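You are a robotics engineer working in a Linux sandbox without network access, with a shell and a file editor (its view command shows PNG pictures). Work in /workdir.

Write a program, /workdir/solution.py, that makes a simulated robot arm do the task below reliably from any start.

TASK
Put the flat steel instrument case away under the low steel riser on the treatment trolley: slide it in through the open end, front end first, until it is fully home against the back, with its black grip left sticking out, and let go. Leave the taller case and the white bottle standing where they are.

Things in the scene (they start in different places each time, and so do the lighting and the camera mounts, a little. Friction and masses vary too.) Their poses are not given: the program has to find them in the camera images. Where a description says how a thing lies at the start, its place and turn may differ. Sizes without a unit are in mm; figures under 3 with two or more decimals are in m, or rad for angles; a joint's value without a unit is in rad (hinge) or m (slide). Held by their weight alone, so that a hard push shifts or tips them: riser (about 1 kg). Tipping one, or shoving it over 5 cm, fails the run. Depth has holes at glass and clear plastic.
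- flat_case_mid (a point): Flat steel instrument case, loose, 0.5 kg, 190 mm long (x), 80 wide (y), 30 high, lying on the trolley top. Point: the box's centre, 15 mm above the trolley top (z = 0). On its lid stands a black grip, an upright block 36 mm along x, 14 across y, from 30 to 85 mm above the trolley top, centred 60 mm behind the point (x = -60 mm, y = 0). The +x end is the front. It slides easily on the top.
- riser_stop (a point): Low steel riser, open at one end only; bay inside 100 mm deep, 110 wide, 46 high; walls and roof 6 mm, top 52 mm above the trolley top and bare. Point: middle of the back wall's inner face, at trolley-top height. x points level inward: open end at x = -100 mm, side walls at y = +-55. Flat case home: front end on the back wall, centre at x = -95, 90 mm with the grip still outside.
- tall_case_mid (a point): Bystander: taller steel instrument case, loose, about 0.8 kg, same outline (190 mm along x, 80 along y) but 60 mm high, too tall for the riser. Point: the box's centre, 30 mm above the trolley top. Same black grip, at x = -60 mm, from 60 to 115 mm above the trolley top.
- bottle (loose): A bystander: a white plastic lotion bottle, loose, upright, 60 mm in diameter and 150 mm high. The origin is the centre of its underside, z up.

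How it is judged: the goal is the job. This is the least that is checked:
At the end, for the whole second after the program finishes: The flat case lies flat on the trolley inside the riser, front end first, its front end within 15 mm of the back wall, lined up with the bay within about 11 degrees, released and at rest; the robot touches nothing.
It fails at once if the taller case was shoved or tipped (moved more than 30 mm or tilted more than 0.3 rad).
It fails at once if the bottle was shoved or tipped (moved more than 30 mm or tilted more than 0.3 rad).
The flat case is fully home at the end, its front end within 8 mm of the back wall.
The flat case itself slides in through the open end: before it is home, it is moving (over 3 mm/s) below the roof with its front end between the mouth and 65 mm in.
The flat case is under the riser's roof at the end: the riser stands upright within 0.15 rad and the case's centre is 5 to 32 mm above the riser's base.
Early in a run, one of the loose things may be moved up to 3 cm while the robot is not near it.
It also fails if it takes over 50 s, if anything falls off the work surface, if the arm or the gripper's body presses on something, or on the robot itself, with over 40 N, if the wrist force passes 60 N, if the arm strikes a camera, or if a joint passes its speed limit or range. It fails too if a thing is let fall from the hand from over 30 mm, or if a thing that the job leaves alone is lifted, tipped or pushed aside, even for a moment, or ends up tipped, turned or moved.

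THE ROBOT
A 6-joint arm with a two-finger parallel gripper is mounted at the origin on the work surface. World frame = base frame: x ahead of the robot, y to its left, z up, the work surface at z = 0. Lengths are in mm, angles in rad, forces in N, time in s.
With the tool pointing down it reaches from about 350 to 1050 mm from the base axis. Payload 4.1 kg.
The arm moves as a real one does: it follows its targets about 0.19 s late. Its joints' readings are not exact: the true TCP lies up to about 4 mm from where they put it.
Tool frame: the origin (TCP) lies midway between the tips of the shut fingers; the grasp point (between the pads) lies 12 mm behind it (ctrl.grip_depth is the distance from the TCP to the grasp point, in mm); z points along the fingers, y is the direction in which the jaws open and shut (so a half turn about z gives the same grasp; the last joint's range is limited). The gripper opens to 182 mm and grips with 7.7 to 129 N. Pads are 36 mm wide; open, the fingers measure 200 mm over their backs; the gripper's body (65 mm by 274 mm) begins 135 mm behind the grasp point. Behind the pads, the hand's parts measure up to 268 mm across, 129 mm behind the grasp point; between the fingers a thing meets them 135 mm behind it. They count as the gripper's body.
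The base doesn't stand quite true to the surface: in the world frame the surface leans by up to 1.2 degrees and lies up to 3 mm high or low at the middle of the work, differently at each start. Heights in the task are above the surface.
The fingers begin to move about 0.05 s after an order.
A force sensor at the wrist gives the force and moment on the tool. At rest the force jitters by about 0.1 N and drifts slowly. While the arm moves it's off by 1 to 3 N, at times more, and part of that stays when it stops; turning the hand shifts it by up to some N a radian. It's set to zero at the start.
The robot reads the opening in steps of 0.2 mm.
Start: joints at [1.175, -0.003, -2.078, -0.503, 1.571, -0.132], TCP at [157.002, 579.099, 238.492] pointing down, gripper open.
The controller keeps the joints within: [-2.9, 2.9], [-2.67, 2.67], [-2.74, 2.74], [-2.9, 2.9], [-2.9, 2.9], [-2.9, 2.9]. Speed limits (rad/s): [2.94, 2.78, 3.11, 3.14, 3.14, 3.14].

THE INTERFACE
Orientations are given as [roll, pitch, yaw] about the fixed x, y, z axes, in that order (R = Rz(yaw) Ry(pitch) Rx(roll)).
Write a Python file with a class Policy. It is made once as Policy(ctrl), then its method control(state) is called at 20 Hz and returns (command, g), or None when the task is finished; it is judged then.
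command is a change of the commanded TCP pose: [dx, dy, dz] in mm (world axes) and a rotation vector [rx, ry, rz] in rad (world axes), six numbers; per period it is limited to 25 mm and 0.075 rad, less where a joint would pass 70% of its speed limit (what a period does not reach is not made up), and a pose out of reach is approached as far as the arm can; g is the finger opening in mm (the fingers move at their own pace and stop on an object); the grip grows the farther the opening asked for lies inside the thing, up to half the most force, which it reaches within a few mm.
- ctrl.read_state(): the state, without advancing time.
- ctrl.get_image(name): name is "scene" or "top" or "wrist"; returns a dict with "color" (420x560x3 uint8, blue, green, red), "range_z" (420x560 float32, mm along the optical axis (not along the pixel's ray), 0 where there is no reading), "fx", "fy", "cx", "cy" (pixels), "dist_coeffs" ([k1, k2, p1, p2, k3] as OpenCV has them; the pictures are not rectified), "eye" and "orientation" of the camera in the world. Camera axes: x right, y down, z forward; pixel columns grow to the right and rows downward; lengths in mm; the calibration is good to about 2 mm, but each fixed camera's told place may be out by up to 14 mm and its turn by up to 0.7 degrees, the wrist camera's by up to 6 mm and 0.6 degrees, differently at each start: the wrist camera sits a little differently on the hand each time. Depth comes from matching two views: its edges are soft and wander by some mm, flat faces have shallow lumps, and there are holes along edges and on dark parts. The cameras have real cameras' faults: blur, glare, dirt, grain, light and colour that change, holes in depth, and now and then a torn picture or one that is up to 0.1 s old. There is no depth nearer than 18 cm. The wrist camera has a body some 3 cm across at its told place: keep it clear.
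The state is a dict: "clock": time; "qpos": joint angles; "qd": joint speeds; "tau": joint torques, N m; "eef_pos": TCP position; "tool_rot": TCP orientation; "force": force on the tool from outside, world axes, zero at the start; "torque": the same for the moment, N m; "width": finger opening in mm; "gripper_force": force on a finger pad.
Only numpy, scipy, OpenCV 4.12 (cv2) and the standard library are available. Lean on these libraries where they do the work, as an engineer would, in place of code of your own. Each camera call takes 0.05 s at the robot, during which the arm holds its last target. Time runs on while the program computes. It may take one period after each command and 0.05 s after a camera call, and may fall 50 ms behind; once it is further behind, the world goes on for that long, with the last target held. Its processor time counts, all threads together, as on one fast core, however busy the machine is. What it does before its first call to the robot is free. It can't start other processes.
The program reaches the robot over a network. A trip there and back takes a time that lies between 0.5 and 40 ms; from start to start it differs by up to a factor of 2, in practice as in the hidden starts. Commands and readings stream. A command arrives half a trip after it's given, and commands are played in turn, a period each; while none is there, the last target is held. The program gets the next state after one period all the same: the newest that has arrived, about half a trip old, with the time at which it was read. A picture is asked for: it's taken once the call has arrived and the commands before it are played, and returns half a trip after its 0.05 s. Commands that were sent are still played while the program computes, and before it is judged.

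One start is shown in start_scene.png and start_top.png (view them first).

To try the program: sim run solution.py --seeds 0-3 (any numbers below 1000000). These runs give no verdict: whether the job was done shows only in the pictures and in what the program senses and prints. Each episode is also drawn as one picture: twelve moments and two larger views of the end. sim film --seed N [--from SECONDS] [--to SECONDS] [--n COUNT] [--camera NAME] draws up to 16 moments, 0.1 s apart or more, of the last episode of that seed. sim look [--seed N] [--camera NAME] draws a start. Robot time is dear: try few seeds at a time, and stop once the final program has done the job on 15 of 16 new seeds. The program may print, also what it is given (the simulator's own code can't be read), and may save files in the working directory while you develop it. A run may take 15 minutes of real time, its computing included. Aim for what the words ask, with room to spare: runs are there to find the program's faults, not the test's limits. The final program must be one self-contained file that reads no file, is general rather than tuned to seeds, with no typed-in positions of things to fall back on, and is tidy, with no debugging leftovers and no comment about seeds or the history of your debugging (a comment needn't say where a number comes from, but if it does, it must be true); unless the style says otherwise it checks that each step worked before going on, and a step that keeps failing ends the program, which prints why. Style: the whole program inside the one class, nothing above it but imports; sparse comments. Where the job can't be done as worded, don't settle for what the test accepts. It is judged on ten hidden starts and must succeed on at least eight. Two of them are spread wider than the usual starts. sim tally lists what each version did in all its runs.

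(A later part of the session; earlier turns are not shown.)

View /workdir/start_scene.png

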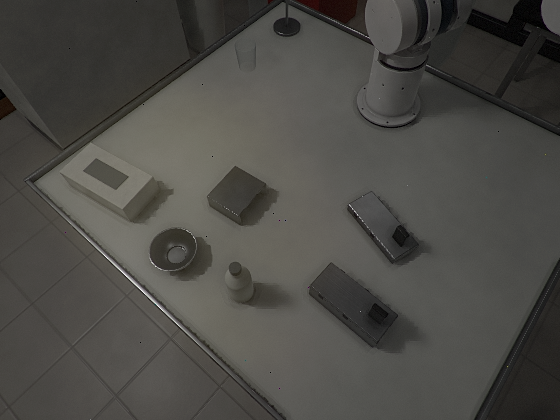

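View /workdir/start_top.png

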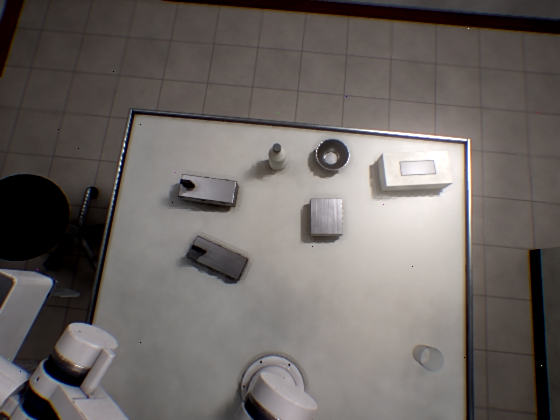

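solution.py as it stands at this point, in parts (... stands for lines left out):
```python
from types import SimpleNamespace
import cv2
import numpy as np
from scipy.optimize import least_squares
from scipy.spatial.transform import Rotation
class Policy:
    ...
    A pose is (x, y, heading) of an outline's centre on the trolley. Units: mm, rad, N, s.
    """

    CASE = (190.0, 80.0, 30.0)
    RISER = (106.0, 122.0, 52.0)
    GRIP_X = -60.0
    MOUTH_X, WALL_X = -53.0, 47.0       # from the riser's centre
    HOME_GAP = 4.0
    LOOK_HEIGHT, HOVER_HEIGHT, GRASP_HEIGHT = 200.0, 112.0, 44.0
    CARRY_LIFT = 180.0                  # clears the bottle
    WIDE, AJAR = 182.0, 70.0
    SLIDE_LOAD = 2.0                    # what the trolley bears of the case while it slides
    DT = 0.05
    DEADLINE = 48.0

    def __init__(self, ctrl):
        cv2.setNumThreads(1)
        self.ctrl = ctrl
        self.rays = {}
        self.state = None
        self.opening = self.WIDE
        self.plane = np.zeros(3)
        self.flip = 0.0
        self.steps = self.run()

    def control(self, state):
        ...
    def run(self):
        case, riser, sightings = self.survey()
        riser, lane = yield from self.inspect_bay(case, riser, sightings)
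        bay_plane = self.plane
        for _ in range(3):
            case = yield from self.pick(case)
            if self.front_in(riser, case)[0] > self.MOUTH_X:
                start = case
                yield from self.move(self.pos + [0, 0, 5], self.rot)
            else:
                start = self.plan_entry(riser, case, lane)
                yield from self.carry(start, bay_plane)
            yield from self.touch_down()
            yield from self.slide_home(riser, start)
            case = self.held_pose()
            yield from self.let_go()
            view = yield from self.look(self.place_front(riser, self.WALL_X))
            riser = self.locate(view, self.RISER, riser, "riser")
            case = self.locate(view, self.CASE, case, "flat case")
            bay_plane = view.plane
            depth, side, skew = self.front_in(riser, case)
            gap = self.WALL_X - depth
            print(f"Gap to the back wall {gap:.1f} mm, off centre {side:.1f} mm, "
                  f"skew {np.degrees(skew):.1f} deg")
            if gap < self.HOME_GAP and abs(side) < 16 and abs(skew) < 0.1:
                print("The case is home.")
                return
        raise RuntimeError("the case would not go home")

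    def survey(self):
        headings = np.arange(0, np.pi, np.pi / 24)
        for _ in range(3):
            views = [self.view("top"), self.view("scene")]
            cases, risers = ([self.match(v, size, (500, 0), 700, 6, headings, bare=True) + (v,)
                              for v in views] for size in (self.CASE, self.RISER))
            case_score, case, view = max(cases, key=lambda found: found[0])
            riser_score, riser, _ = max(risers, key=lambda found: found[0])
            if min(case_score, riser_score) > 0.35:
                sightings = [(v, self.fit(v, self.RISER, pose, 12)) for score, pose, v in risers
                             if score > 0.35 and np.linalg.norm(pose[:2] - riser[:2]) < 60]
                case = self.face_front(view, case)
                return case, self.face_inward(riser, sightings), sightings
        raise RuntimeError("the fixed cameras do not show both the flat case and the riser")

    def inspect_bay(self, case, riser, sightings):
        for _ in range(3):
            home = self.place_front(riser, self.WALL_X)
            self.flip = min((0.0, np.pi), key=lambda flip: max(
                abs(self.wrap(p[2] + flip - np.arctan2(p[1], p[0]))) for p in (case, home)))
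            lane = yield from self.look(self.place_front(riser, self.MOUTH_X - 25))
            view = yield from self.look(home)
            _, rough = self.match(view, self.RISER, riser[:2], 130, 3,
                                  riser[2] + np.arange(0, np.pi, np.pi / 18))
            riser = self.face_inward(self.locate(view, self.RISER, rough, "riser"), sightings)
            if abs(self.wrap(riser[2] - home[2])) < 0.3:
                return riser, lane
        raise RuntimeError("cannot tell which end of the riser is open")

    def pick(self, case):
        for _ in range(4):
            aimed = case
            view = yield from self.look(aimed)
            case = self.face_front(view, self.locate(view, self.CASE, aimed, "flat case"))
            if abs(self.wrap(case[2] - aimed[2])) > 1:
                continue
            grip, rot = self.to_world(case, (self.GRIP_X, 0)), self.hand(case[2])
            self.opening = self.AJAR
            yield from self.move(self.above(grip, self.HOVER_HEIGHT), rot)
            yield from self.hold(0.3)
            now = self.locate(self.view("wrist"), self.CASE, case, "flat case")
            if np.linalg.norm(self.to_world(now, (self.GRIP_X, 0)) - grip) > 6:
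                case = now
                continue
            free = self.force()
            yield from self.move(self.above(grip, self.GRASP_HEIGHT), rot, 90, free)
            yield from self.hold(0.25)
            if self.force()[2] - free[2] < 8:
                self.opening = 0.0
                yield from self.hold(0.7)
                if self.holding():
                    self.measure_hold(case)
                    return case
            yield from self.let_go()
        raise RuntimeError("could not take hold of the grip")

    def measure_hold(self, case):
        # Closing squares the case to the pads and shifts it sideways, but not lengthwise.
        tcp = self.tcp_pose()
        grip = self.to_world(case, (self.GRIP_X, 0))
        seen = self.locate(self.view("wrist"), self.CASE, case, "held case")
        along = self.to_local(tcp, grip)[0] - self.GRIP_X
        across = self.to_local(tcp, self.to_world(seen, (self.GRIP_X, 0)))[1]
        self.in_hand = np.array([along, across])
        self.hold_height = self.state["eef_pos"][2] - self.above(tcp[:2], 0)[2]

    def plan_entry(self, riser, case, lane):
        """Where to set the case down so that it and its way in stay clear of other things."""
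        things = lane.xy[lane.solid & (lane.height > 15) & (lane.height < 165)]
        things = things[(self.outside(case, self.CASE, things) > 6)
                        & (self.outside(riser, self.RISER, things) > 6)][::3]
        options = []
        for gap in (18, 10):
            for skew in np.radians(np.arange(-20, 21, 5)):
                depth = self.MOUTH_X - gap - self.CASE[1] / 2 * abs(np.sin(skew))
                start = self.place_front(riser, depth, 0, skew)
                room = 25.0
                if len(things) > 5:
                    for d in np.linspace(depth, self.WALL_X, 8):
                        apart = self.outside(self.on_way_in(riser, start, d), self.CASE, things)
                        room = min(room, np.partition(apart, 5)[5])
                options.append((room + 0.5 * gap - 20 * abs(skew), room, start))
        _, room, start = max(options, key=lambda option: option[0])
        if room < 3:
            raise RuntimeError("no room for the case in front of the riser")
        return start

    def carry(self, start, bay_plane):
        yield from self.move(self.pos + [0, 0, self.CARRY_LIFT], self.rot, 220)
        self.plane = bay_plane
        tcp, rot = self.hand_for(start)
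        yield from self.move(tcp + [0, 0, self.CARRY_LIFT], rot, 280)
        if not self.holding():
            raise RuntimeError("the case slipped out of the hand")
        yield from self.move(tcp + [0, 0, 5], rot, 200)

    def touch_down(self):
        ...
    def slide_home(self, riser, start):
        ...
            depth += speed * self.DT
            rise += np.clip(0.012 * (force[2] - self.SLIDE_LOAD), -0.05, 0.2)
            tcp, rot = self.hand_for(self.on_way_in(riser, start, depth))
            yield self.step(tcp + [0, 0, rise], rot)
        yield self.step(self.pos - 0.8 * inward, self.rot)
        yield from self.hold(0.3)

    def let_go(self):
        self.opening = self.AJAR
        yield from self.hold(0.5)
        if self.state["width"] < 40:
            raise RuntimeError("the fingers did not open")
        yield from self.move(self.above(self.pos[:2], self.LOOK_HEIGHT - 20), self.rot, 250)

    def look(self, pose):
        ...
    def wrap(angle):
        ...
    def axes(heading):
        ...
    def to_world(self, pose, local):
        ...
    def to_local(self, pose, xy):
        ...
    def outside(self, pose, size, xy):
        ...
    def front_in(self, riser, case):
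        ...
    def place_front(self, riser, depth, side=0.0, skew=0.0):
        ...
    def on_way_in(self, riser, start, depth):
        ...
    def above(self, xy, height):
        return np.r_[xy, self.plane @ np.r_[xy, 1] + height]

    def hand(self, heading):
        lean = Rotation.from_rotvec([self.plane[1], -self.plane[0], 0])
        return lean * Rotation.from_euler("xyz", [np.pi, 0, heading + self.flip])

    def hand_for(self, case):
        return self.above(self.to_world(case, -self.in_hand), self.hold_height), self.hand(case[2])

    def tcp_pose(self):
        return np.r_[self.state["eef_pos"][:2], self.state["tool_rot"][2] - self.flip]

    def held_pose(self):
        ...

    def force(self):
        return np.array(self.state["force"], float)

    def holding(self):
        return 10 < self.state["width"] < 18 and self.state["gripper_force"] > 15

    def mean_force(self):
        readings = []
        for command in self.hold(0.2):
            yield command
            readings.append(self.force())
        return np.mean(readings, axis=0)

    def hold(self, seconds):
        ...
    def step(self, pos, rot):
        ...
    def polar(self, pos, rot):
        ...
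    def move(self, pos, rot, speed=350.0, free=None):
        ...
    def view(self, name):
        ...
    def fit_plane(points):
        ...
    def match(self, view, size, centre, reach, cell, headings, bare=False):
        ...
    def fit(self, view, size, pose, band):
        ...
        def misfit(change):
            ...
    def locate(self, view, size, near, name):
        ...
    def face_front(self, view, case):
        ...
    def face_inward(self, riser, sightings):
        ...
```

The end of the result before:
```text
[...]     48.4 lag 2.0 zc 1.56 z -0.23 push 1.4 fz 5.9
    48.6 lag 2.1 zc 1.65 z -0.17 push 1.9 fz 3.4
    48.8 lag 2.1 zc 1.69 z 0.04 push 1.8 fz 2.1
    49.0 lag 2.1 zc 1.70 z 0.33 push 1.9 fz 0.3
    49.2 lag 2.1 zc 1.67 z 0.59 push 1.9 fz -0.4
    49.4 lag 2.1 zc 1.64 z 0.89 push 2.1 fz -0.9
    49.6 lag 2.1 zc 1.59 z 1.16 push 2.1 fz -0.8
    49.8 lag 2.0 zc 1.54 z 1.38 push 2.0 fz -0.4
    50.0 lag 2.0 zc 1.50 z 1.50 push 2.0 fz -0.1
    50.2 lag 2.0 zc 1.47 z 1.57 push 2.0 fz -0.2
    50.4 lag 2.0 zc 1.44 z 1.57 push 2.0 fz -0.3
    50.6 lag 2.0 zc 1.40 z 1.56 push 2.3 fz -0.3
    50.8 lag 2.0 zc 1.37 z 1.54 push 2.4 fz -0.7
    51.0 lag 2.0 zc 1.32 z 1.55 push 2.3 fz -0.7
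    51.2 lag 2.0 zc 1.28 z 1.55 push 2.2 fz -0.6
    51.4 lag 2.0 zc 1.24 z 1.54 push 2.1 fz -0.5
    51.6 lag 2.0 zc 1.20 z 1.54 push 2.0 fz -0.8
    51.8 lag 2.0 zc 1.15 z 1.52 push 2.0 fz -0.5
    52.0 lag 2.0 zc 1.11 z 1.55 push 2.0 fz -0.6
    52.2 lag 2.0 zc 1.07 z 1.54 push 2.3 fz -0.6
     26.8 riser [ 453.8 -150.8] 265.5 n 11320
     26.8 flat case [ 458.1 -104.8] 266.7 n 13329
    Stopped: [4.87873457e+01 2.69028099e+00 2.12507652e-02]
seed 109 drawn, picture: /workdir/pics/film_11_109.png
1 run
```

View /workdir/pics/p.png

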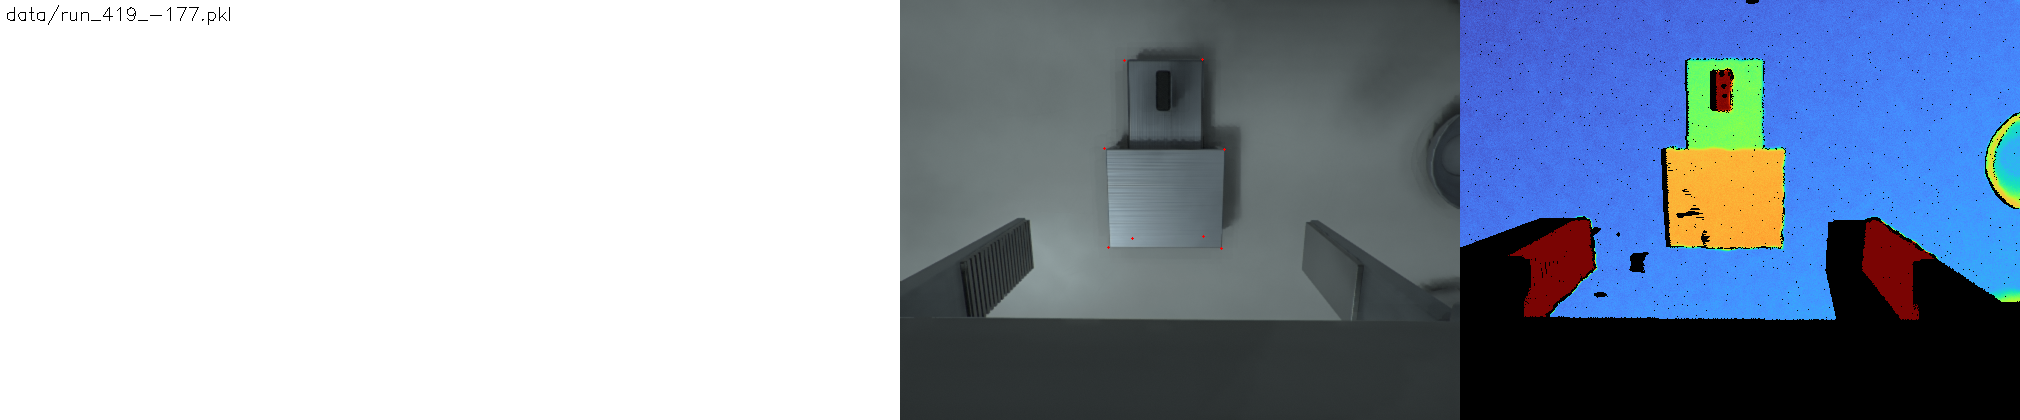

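```bash
cd /workdir; for s in 109 107 137; do sim film --seed $s --from 0 --to 7.5 --n 16 --camera scene; done
```

```text
picture: /workdir/pics/part_0_109.png
picture: /workdir/pics/part_1_107.png
picture: /workdir/pics/part_2_137.png
```

View /workdir/pics/part_0_109.png

View /workdir/pics/part_1_107.png

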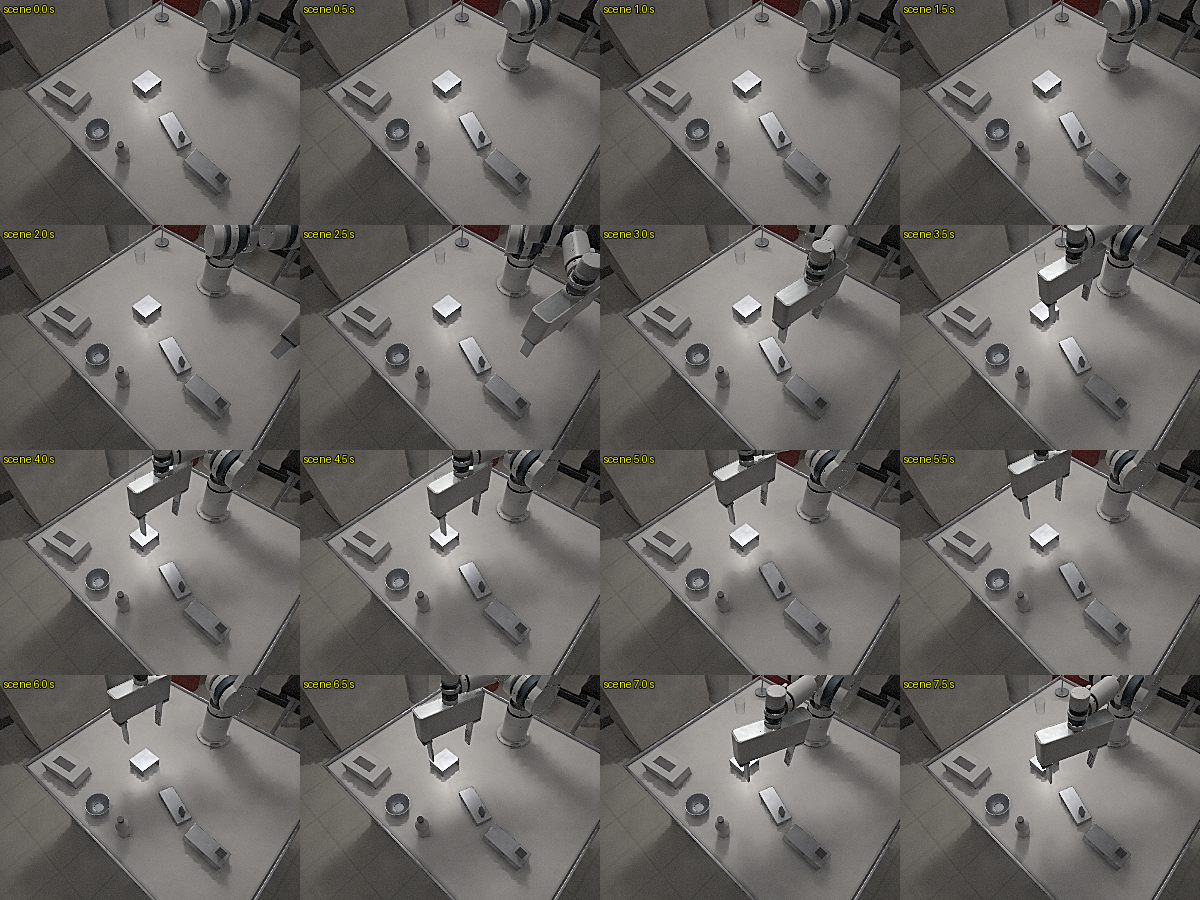

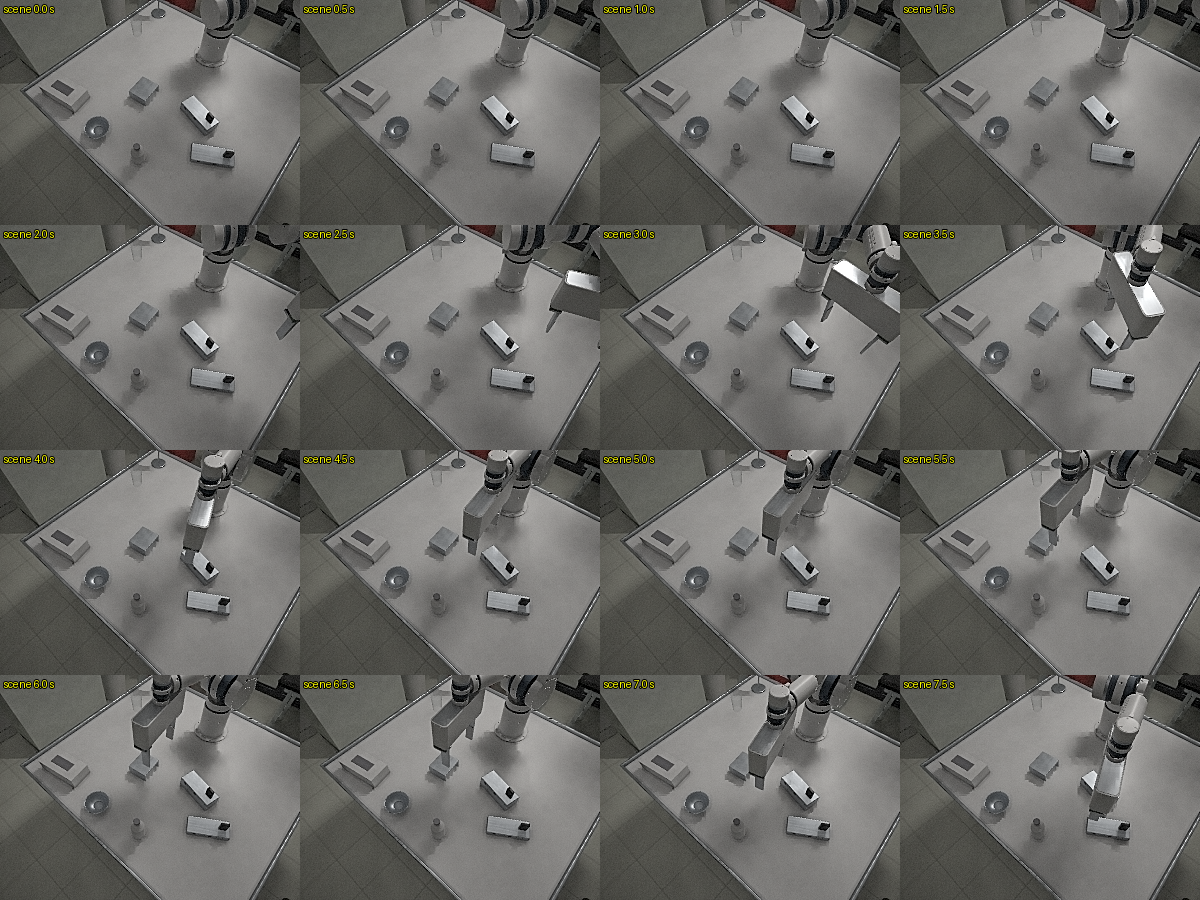

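```bash
cd /workdir; python3 - <<'E'
s=open('solution.py').read()
def rep(a,b):
    global s
    assert s.count(a)==1,a
    s=s.replace(a,b)
def between(a,b,new):
    global s
    i,j=s.index(a),s.index(b);s=s[:i]+new+s[j:]
rep("    SLIDE_LOAD = 2.0                    # what the trolley bears of the case while it slides\n",
    "    GLIDE = 4.0                         # just clear of the top, so that drag cannot mask the wall\n")
between("        case, riser, sightings = self.survey()","            case = self.held_pose()",'''        yield from self.hold(4.0)       # things may still be moved early on
        case, riser, sightings = self.survey()
        riser, lane = yield from self.inspect_bay(case, riser, sightings)
        bay_plane, obstacles = self.plane, None
        for _ in range(3):
            case = yield from self.pick(case)
            if obstacles is None:
                obstacles = self.find_obstacles(lane, riser, case)
            if self.front_in(riser, case)[0] > self.MOUTH_X + 10:
                start = case
                yield from self.move(self.pos + [0, 0, self.GLIDE], self.rot)
            else:
                start = self.plan_entry(riser, obstacles)
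                yield from self.carry(start, bay_plane)
            yield from self.slide_home(riser, start)
            yield from self.set_down()
''')
between("    def plan_entry","        options = []",'''    def find_obstacles(self, view, riser, case):
        from_case = self.outside(case, self.CASE, view.xy)
        of_case = (from_case < 0) | ((from_case < 30) & (view.height < self.CASE[2] + 8))
        of_riser = self.outside(riser, self.RISER, view.xy) < 8
        standing = view.solid & (view.height > 15) & (view.height < 165)
        return view.xy[standing & ~of_case & ~of_riser][::3]

    def plan_entry(self, riser, obstacles):
        """The pose before the mouth from which the way in stays clear of other things."""
''')
rep("if len(things) > 5","if len(obstacles) > 5")
rep("apart = self.outside(self.on_way_in(riser, start, d), self.CASE, things)\n                        room = min(room, np.partition(apart, 5)[5])",
    "apart = self.outside(self.on_way_in(riser, start, d), self.CASE, obstacles)\n                        room = min(room, np.partition(apart, 5)[5])")
between("        yield from self.move(tcp + [0, 0, 5], rot, 200)","    def let_go",'''        free = self.force()
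        yield from self.move(tcp + [0, 0, 65], rot, 250)
        yield from self.move(tcp + [0, 0, self.GLIDE], rot, 90, free)
        yield from self.hold(0.3)
        if self.force()[2] - free[2] > 8:
            raise RuntimeError("something is in the way in front of the riser")

    def slide_home(self, riser, start):
        """Slides until the back wall is felt; backs out again if something else is."""
        inward = np.r_[self.axes(riser[2])[:, 0], 0]
        first = depth = self.front_in(riser, start)[0]
        speed, pushes = 0.0, [-self.force() @ inward] * 6
        while depth < self.WALL_X + 6:
            left = self.WALL_X - self.front_in(riser, self.held_pose())[0]
            pushes.append(-self.force() @ inward)
            resistance = np.array(pushes[-4:]) - np.median(pushes[-30:-4])
            if left < -1.5 or (left < 3 and resistance[-2:].min() > 1.0):
                break
            if resistance.min() > 1.6:
                if left > 15:
                    print("Blocked on the way in; backing out.")
                    yield from self.move(self.pos - (depth - first) * inward, self.rot, 60)
                    return
                break
            cruise = 25 if depth < self.MOUTH_X + 8 else 45
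            speed = min(speed + 5, cruise, max(4, 3 * (self.WALL_X - 2 - depth)))
            depth += speed * self.DT
            tcp, rot = self.hand_for(self.on_way_in(riser, start, depth))
            yield self.step(tcp + [0, 0, self.GLIDE], rot)
        # The riser gives way easily, so drop what the arm has yet to catch up on.
        yield self.step(self.pos - ((self.pos - self.state["eef_pos"]) @ inward) * inward, self.rot)

    def set_down(self):
        yield from self.hold(0.3)
        hanging = self.force()[2]
        for _ in range(60):
            if self.force()[2] - hanging > 2:
                yield self.step(np.r_[self.pos[:2], self.state["eef_pos"][2]], self.rot)
                return
            yield self.step(self.pos - [0, 0, 0.25], self.rot)
        raise RuntimeError("the case did not meet the trolley top")

''')
between("    def mean_force","    def hold(","")
open('solution.py','w').write(s)

s=open('hook.py').read()
s=s[:s.index("    def plan_entry")]+'''    def plan_entry(s,riser,ob):
        r=super().plan_entry(riser,ob);print(' entry',s.front_in(riser,r).round(2),'room',np.sort(s.outside(r,s.CASE,ob))[:6].round()[-1:],'flip',round(s.flip,1),'inhand',s.in_hand.round(1),round(s.hold_height,1));return r
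    def slide_home(s,riser,start):
        s.phase='slide';s.ev.append(('slide',riser,s.in_hand,s.force(),s.flip));s.R=riser
        yield from super().slide_home(riser,start)
        print(' %.1f slid'%s.state['clock'],s.front_in(riser,s.held_pose()).round(2), 'qmax',np.abs([l[1]['qpos'] for l in s.log]).max(0).round(2))
    def set_down(s):
        yield from super().set_down()
        print(' down at',round(s.state['eef_pos'][2]-s.hand_for(s.held_pose())[0][2],1),s.front_in(s.R,s.held_pose()).round(2));s.phase=''
'''
open('hook.py','w').write(s)
E
cat solution.py hook.py > dev.py; sim run dev.py --seeds 102,107,137; python3 plot.py 3
```

View /workdir/pics/p.png

```text
seed 102: ran (32.81 s, 1.09 s of it while the program computed)
  peaks (forces smoothed over 0.04 s; joint_speed as a share of its limit): {'wrist_N': 7.75, 'joint_speed': 0.21}
  printed:
    survey [533.   315.     4.97] [ 563.   -297.      4.58]
     10.4 riser [ 568.7 -300.6] 265.4 n 12898
     13.1 flat case [499.2 291.6] 282.8 n 12839
     14.3 flat case [499.3 291.4] 282.9 n 22037
     16.7 held case [500.4 293.2] 283.0 n 29511
     entry [-71.  -0.   0.] room [83.] flip 0.0 inhand [60.6  0.4] 45.3
     27.2 slid [46.55  0.26  0.  ] qmax [1.17 0.38 2.27 1.06 1.58 1.84]
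     down at -0.2 [47.79  1.57 -0.  ]
     31.2 riser [ 569.1 -302.3] 265.5 n 12669
     31.2 flat case [ 573.4 -255.6] -94.7 n 13297
    Gap to the back wall -1.2 mm, off centre 0.3 mm, skew -0.2 deg
    The case is home.
seed 107: ran (31.44 s, 0.99 s of it while the program computed)
  peaks (forces smoothed over 0.04 s; joint_speed as a share of its limit): {'wrist_N': 10.0, 'joint_speed': 0.3}
  printed:
    survey [545.   351.     5.24] [ 485.   -123.      4.84]
     10.0 riser [ 479.2 -117.3] 275.5 n 12719
     12.3 flat case [543.6 329.9] 301.9 n 12939
     13.4 flat case [543.2 328.9] 301.3 n 22168
     15.7 held case [542.8 331.3] 302.1 n 29825
     entry [-81.35  -0.    -0.26] room [17.] flip 0.0 inhand [60.3 -1.2] 45.4
     25.9 slid [46.84  0.61  0.  ] qmax [1.17 0.43 2.57 1.16 1.57 1.82]
     down at -0.0 [47.59  2.25 -0.  ]
     29.9 riser [ 479.  -118.3] 275.5 n 12987
     29.9 flat case [477.7 -72.3] -84.5 n 13614
    Gap to the back wall -2.1 mm, off centre 3.2 mm, skew 0.0 deg
    The case is home.
seed 137: ran (30.31 s, 1.08 s of it while the program computed)
  peaks (forces smoothed over 0.04 s; joint_speed as a share of its limit): {'wrist_N': 10.18, 'joint_speed': 0.24}
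  printed:
    survey [449.   207.     4.71] [ 611.   -123.      4.84]
     9.6 riser [ 620.8 -127.5] 272.8 n 11460
     11.6 flat case [435.  202.3] 267.9 n 12398
     12.9 flat case [434.1 203.4] 267.1 n 10062
     15.2 held case [437.1 203.3] 267.2 n 7021
     entry [-71.  -0.   0.] room [49.] flip 3.1 inhand [60.6  1.9] 45.4
     24.6 slid [46.18  0.15  0.  ] qmax [1.17 0.38 2.48 1.17 1.57 2.03]
     down at -0.2 [46.7   1.48 -0.  ]
     28.7 riser [ 621.7 -127.5] 272.4 n 11388
     28.7 flat case [619.8 -80.3] -87.8 n 13525
    Gap to the back wall -0.7 mm, off centre -0.2 mm, skew -0.2 deg
    The case is home.
seed 102 drawn, picture: /workdir/pics/film_14_102.png
seed 107 drawn, picture: /workdir/pics/film_14_107.png
seed 137 drawn, picture: /workdir/pics/film_14_137.png
3 run
```

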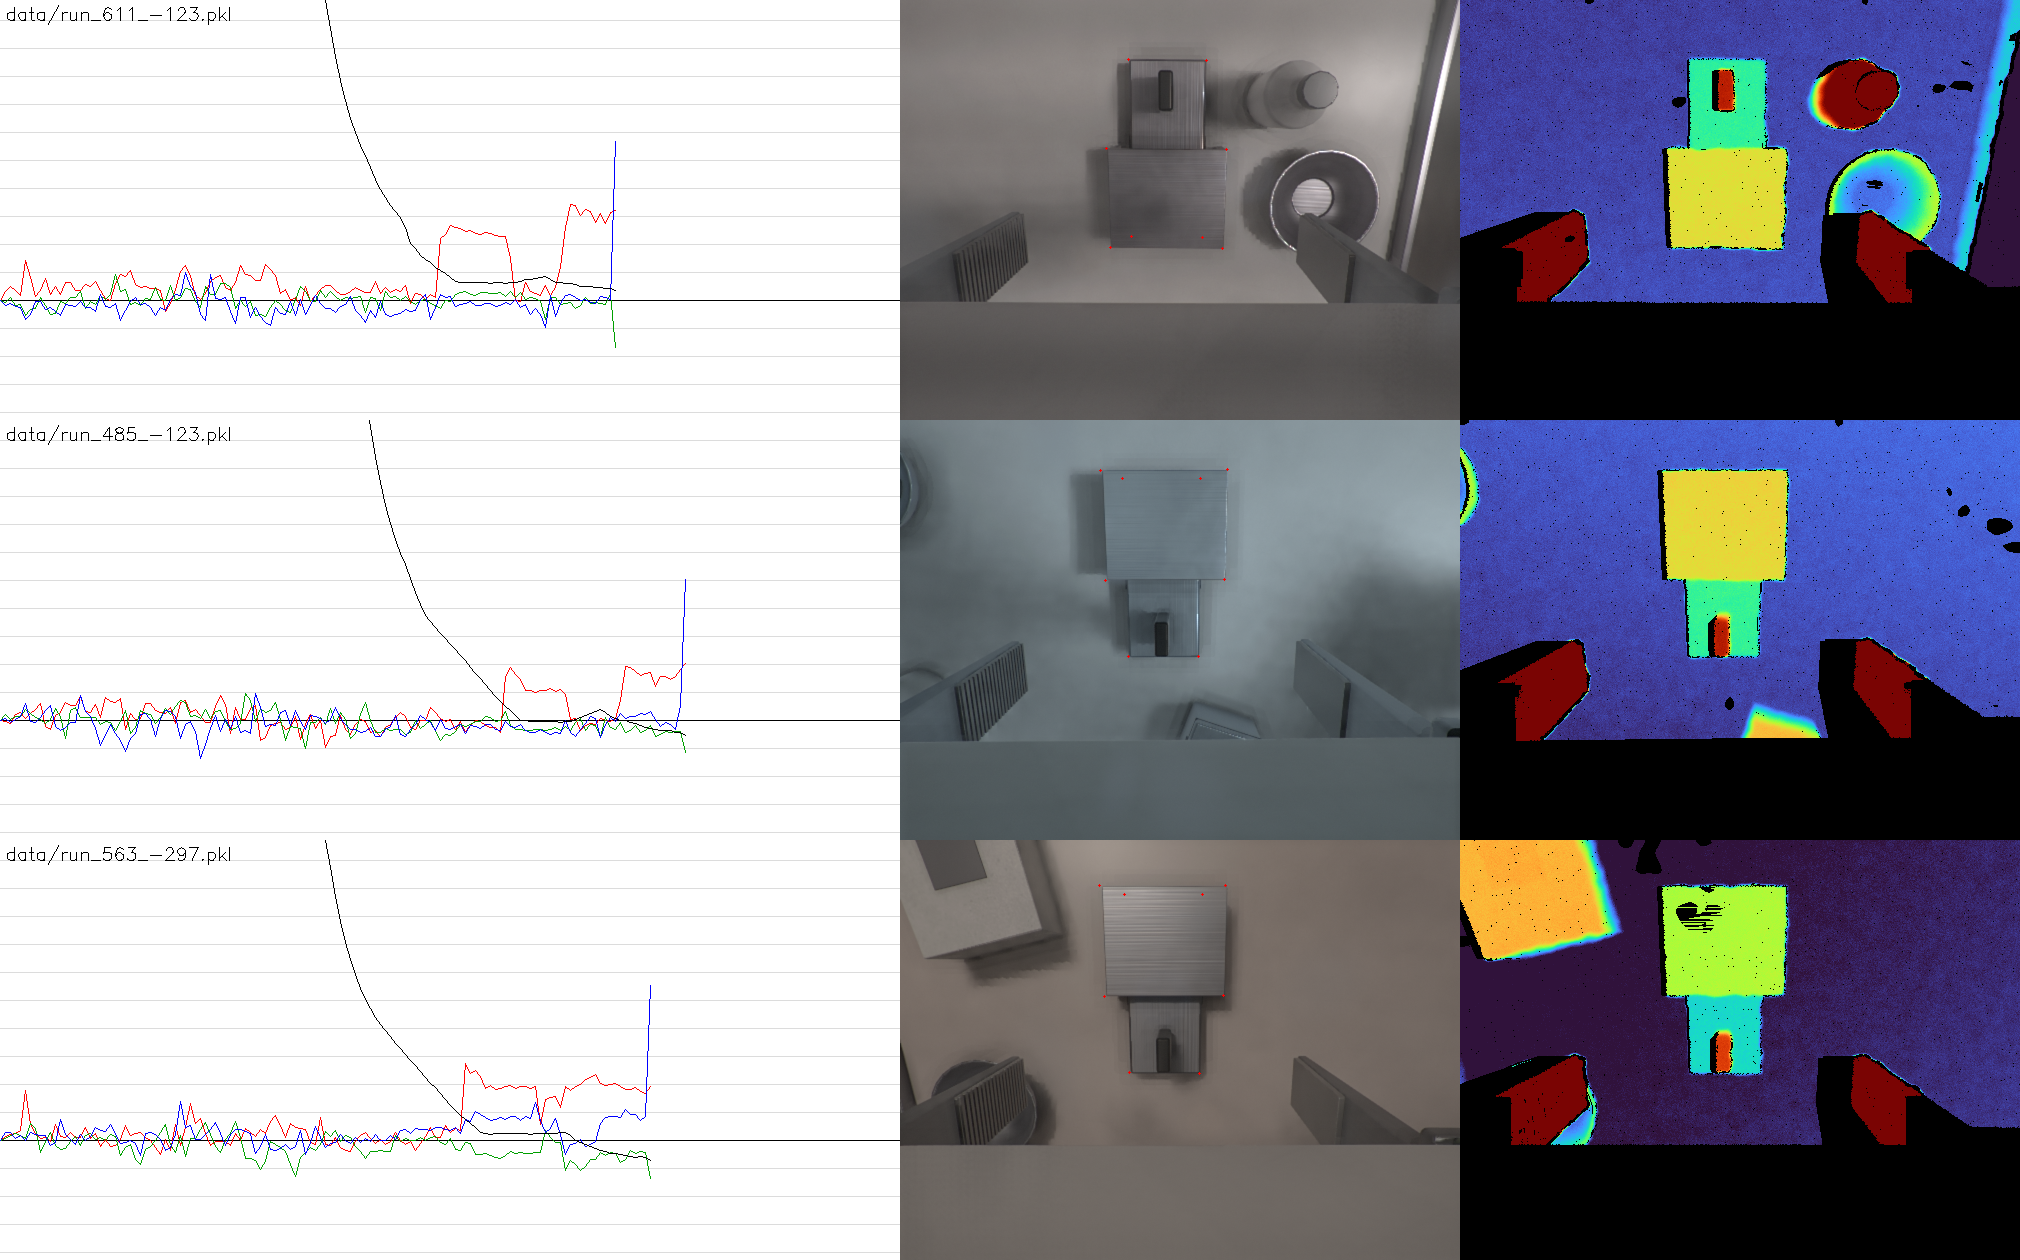

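```bash
cd /workdir; python3 - <<'E'
s=open('solution.py').read()
def rep(a,b):
    global s
    assert s.count(a)==1,a
    s=s.replace(a,b)
def between(a,b,new):
    global s
    i,j=s.index(a),s.index(b);s=s[:i]+new+s[j:]
rep("HOME_GAP = 4.0","HOME_GAP = 3.0")
rep("    DT = 0.05\n","    WORK_AREA = ((500.0, 0.0), 700.0)   # centre and half width of the square searched\n    DT = 0.05\n")
rep("size, (500, 0), 700, 6,","size, *self.WORK_AREA, 6,")
rep("        self.flip = 0.0\n","        self.flip = 0.0                 # hand's heading less the case's: 0 or pi\n        self.in_hand = self.hold_height = None\n")
between("        bay_plane, obstacles = self.plane, None","            yield from self.slide_home(riser, start)",'''        bay_plane = self.plane
        for attempt in range(3):
            case = yield from self.pick(case)
            if attempt == 0:
                obstacles = self.find_obstacles(lane, riser, case)
                start = self.plan_entry(riser, obstacles)
                yield from self.carry(start, bay_plane)
            else:
                entered = self.front_in(riser, case)[0] > self.MOUTH_X
                start = case if entered else self.plan_entry(riser, obstacles)
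                tcp, rot = self.hand_for(start)
                yield from self.move(self.pos + [0, 0, self.GLIDE], self.rot)
                yield from self.move(tcp + [0, 0, self.GLIDE], rot, 80)
''')
rep("            bay_plane = view.plane\n","")
rep("""            self.flip = min((0.0, np.pi), key=lambda flip: max(
                abs(self.wrap(p[2] + flip - np.arctan2(p[1], p[0]))) for p in (case, home)))
""","""            self.flip = min((0.0, np.pi),
                            key=lambda flip: max(self.twist(case, flip), self.twist(home, flip)))
""")
rep("    def hand_for(self, case):",'''    def twist(self, case, flip):
        """Roughly how far the last joint is turned when the hand is on the grip."""
        x, y = self.to_world(case, (self.GRIP_X, 0))
        return abs(self.wrap(case[2] + flip - np.arctan2(y, x)))

    def hand_for(self, case):''')
rep("np.arange(-20, 21, 5)","np.arange(-30, 31, 5)")
rep("                room = 25.0\n","                room = 25.0 if skew == 0 or self.twist(start, self.flip) < 2.7 else 0.0\n")
rep("""        # The riser gives way easily, so drop what the arm has yet to catch up on.
        yield self.step(self.pos - ((self.pos - self.state["eef_pos"]) @ inward) * inward, self.rot)
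""","""        # The riser gives way easily, so take back the arm's lag and ease off the wall.
        lag = (self.pos - self.state["eef_pos"]) @ inward
        yield self.step(self.pos - (lag + 0.6) * inward, self.rot)
""")
open('solution.py','w').write(s)
E
cat solution.py hook.py > f1.py; cat >> f1.py <<'E'
_B2=Policy
class Policy(_B2):
    def inspect_bay(s,*a):
        r,l=yield from super().inspect_bay(*a)
        return np.r_[s.to_world(r,(-12,0)),r[2]],l
E
sed 's/(-12,0)/(0,20)/' f1.py > f2.py; sim run f1.py --seeds 110; sim run f2.py --seeds 116; python3 plot.py 2
```

View /workdir/pics/p.png

```text
seed 110: ran (17.05 s, 0.74 s of it while the program computed)
  peaks (forces smoothed over 0.04 s; joint_speed as a share of its limit): {'wrist_N': 8.85, 'joint_speed': 0.24}
  printed:
    survey [491.   297.     4.97] [ 509.   -183.      4.71]
     9.6 riser [ 517.3 -208.2] 269.9 n 10634
     11.8 flat case [515.2 294.8] 280.4 n 12058
     13.1 flat case [516.2 296.4] 280.4 n 11787
     15.5 held case [516.4 297.2] 281.2 n 9624
    Stopped: no room for the case in front of the riser
seed 110 drawn, picture: /workdir/pics/film_15_110.png
1 run
seed 116: ran (49.34 s, 1.05 s of it while the program computed)
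  peaks (forces smoothed over 0.04 s; joint_speed as a share of its limit): {'wrist_N': 13.3, 'joint_speed': 0.26}
  printed:
    survey [563.   375.     4.84] [ 527.   -141.      4.84]
     9.5 riser [ 529.7 -147.9] 279.5 n 11342
     11.9 flat case [559.6 388.1] 277.6 n 12579
     13.2 flat case [559.4 388.3] 277.7 n 9164
     15.5 held case [555.8 388.6] 277.1 n 7200
     entry [-71.  -0.   0.] room [31.] flip 3.1 inhand [61.1 -3.7] 45.5
     26.0 slid [48.9   0.29 -0.  ] qmax [1.17 0.52 2.45 1.11 1.58 2.11]
     down at -0.1 [48.24  2.01 -0.  ]
     30.2 riser [ 540.9 -154.9] 272.7 n 11237
     30.2 flat case [543.7 -99.9] -81.1 n 13371
    Gap to the back wall 7.4 mm, off centre 15.6 mm, skew 6.2 deg
     31.3 flat case [ 543.8 -100.4] -81.1 n 13409
     32.6 flat case [541.1 -97.6] -82.3 n 9784
     34.9 held case [539.8 -98.2] -81.6 n 7748
     37.3 slid [45.33 13.9   0.09] qmax [1.17 0.52 2.45 1.12 1.58 2.14]
     down at 0.1 [44.55 15.45  0.09]
     41.5 riser [ 541.7 -154.7] 272.8 n 11319
     41.5 flat case [ 546.8 -104.3] -81.6 n 13487
    Gap to the back wall 2.6 mm, off centre 16.8 mm, skew 5.6 deg
     42.6 flat case [ 546.2 -104.2] -81.9 n 13507
     43.9 flat case [ 543.4 -102.8] -83.4 n 9719
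     46.2 held case [ 542.7 -102.2] -82.2 n 7667
    Stopped: out of time
seed 116 drawn, picture: /workdir/pics/film_16_116.png
1 run
```

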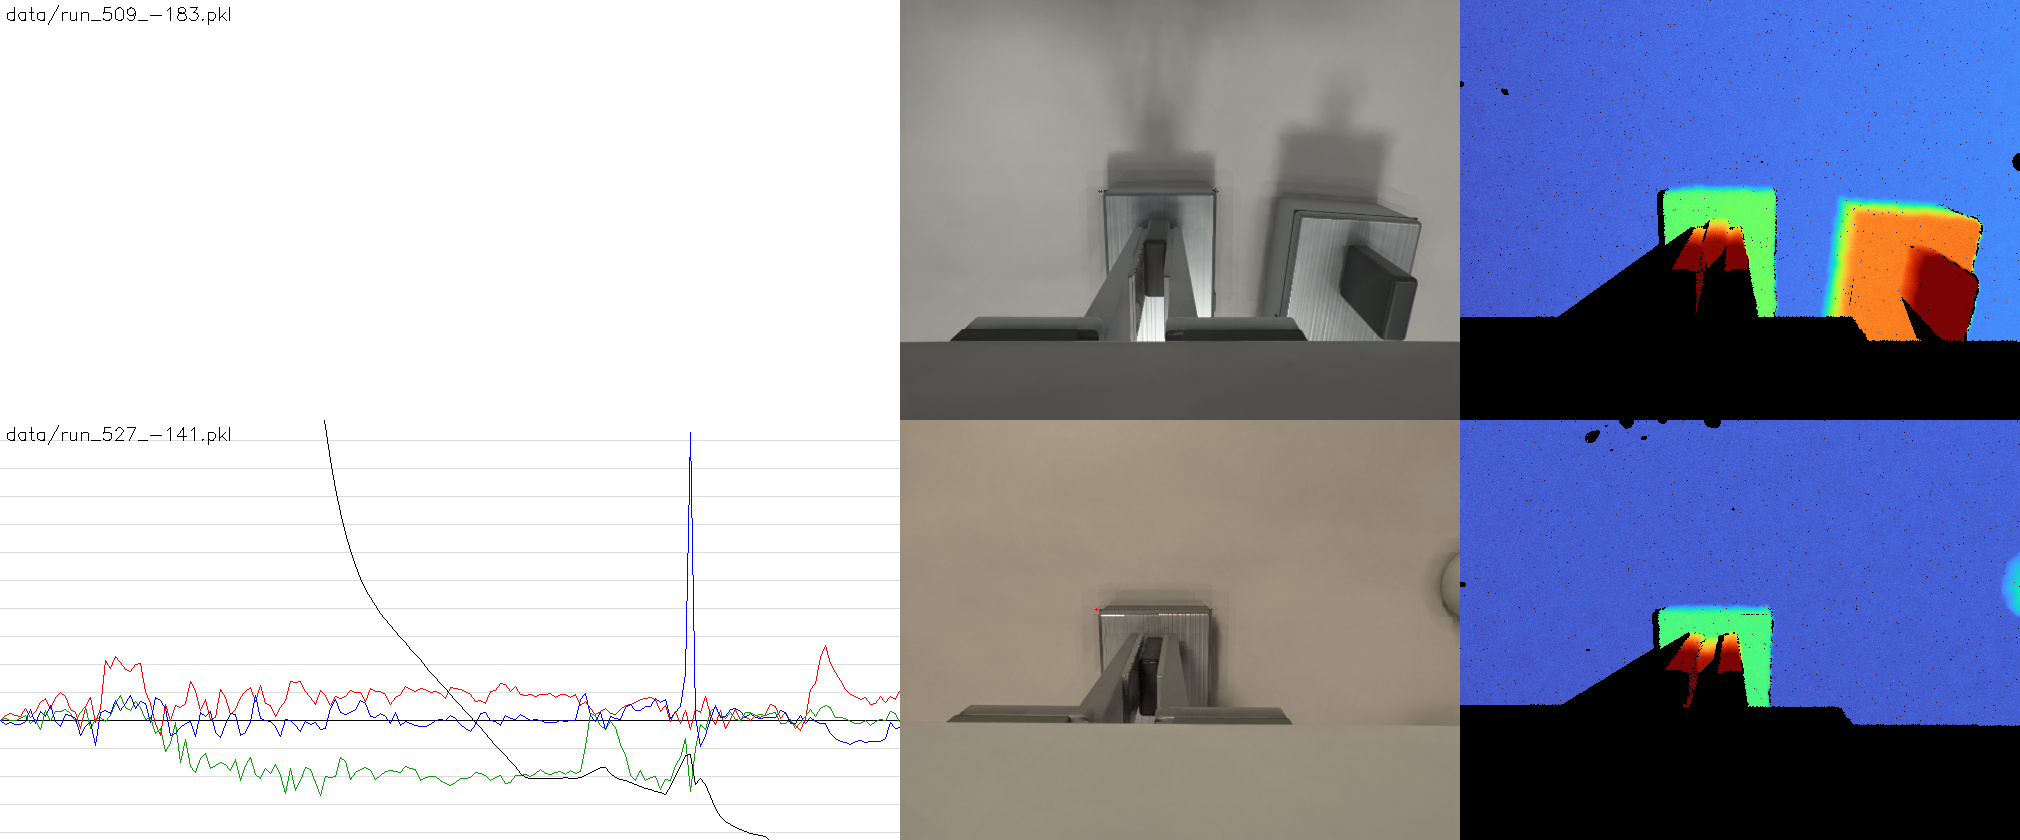

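```bash
cd /workdir; python3 - <<'E'
s=open('solution.py').read()
def rep(a,b):
    global s
    assert s.count(a)==1,a
    s=s.replace(a,b)
def between(a,b,new):
    global s
    i,j=s.index(a),s.index(b);s=s[:i]+new+s[j:]
between("        from_case = self.outside","    def plan_entry",'''        standing = view.solid & (view.height > 15) & (view.height < 165)
        for pose, size in ((case, self.CASE), (riser, self.RISER)):
            apart = self.outside(pose, size, view.xy)
            standing &= (apart > 0) & ((apart > 30) | (view.height > size[2] + 6))
        return view.xy[standing][::3]

''')
between("                entered = ","                tcp, rot = self.hand_for(start)\n                yield from self.move(self.pos + [0, 0, self.GLIDE]",'''                if self.front_in(riser, case)[0] > self.MOUTH_X:
                    start = self.place_front(riser, self.WALL_X - 15)
                else:
                    start = self.plan_entry(riser, obstacles)
''')
rep("abs(side) < 16","abs(side) < 20")
rep('''                print("The case is home.")
                return
''','''                print("The case is home.")
                return
            if self.state["clock"] > self.DEADLINE - 14:
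                raise RuntimeError("the case is not home and there is no time for another try")
''')
rep("resistance.min() > 1.6","resistance.min() > 1.3")
rep("DEADLINE = 48.0","DEADLINE = 48.5")
open('solution.py','w').write(s)
E
cat solution.py hook.py > f1.py; cat >> f1.py <<'E'
_B2=Policy
class Policy(_B2):
    def inspect_bay(s,*a):
        r,l=yield from super().inspect_bay(*a)
        return np.r_[s.to_world(r,(-12,0)),r[2]],l
E
sed 's/(-12,0)/(0,20)/' f1.py > f2.py; sim run f1.py --seeds 110; sim run f2.py --seeds 116; python3 plot.py 2
```

View /workdir/pics/p.png

```text
seed 110: ran (45.03 s, 1.62 s of it while the program computed)
  peaks (forces smoothed over 0.04 s; joint_speed as a share of its limit): {'wrist_N': 13.28, 'joint_speed': 0.26}
  printed:
    survey [491.   297.     4.97] [ 509.   -183.      4.71]
     10.0 riser [ 517.1 -208.3] 270.0 n 10772
     12.3 flat case [515.1 295.2] 280.3 n 12146
     13.6 flat case [515.8 296.3] 280.4 n 11488
     16.0 held case [516.4 297.2] 281.2 n 9602
     entry [-71.  -0.   0.] room [177.] flip 3.1 inhand [60.5 -0.1] 45.3
     26.5 slid [48.72  0.28  0.  ] qmax [1.17 0.38 2.47 1.13 1.58 2.07]
     down at -0.3 [48.    1.85  0.  ]
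     30.7 riser [ 517.  -207.6] 270.2 n 10726
     30.7 flat case [ 517.7 -150.4] -90.2 n 12984
    Gap to the back wall 9.1 mm, off centre 0.4 mm, skew -0.3 deg
     31.8 flat case [ 518.2 -149.9] -89.5 n 13199
     33.1 flat case [ 518.2 -147.6] -90.0 n 12191
     35.5 held case [ 519.6 -147.6] -88.5 n 9524
     39.1 slid [48.74  0.05  0.  ] qmax [1.17 0.38 2.47 1.15 1.58 2.09]
     down at -0.0 [48.25  2.21  0.  ]
     43.3 riser [ 517.5 -208.5] 270.0 n 10966
     43.3 flat case [ 519.5 -160.9] -88.8 n 13315
    Gap to the back wall -0.3 mm, off centre 4.0 mm, skew 1.2 deg
    The case is home.
seed 110 drawn, picture: /workdir/pics/film_17_110.png
1 run
seed 116: ran (44.14 s, 1.17 s of it while the program computed)
  peaks (forces smoothed over 0.04 s; joint_speed as a share of its limit): {'wrist_N': 14.19, 'joint_speed': 0.26}
  printed:
    survey [563.   375.     4.84] [ 527.   -141.      4.84]
     9.4 riser [ 530.2 -148.2] 279.4 n 11374
     11.8 flat case [559.9 387.7] 277.5 n 12562
     13.1 flat case [559.3 388.4] 277.9 n 9238
     15.4 held case [555.6 388.5] 276.7 n 7276
     entry [-71.   0.   0.] room [176.] flip 3.1 inhand [61.1 -3.8] 45.5
    Blocked on the way in; backing out.
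     22.9 slid [-67.33  -0.25  -0.  ] qmax [1.17 0.52 2.45 1.11 1.58 2.11]
     down at -0.3 [-70.98   2.33  -0.  ]
     27.4 riser [ 530.2 -153.6] 276.0 n 11371
     27.4 flat case [525.8  19. ] -81.2 n 10117
    Gap to the back wall 124.2 mm, off centre 18.2 mm, skew 2.8 deg
     28.8 flat case [524.8  19.4] -81.2 n 12378
     30.1 flat case [524.9  20. ] -80.9 n 9197
     32.4 held case [521.4  19.8] -81.7 n 7337
     entry [-71.   0.   0.] room [187.] flip 3.1 inhand [60.6 -3.7] 45.4
     38.3 slid [46.3   0.29  0.  ] qmax [1.17 0.52 2.46 1.13 1.58 2.14]
     down at 0.1 [45.56  2.31 -0.  ]
     42.5 riser [ 531.3 -153.7] 275.9 n 11299
     42.5 flat case [ 528.1 -105.9] -83.6 n 13464
    Gap to the back wall -0.2 mm, off centre 2.6 mm, skew 0.5 deg
    The case is home.
seed 116 drawn, picture: /workdir/pics/film_18_116.png
1 run
```

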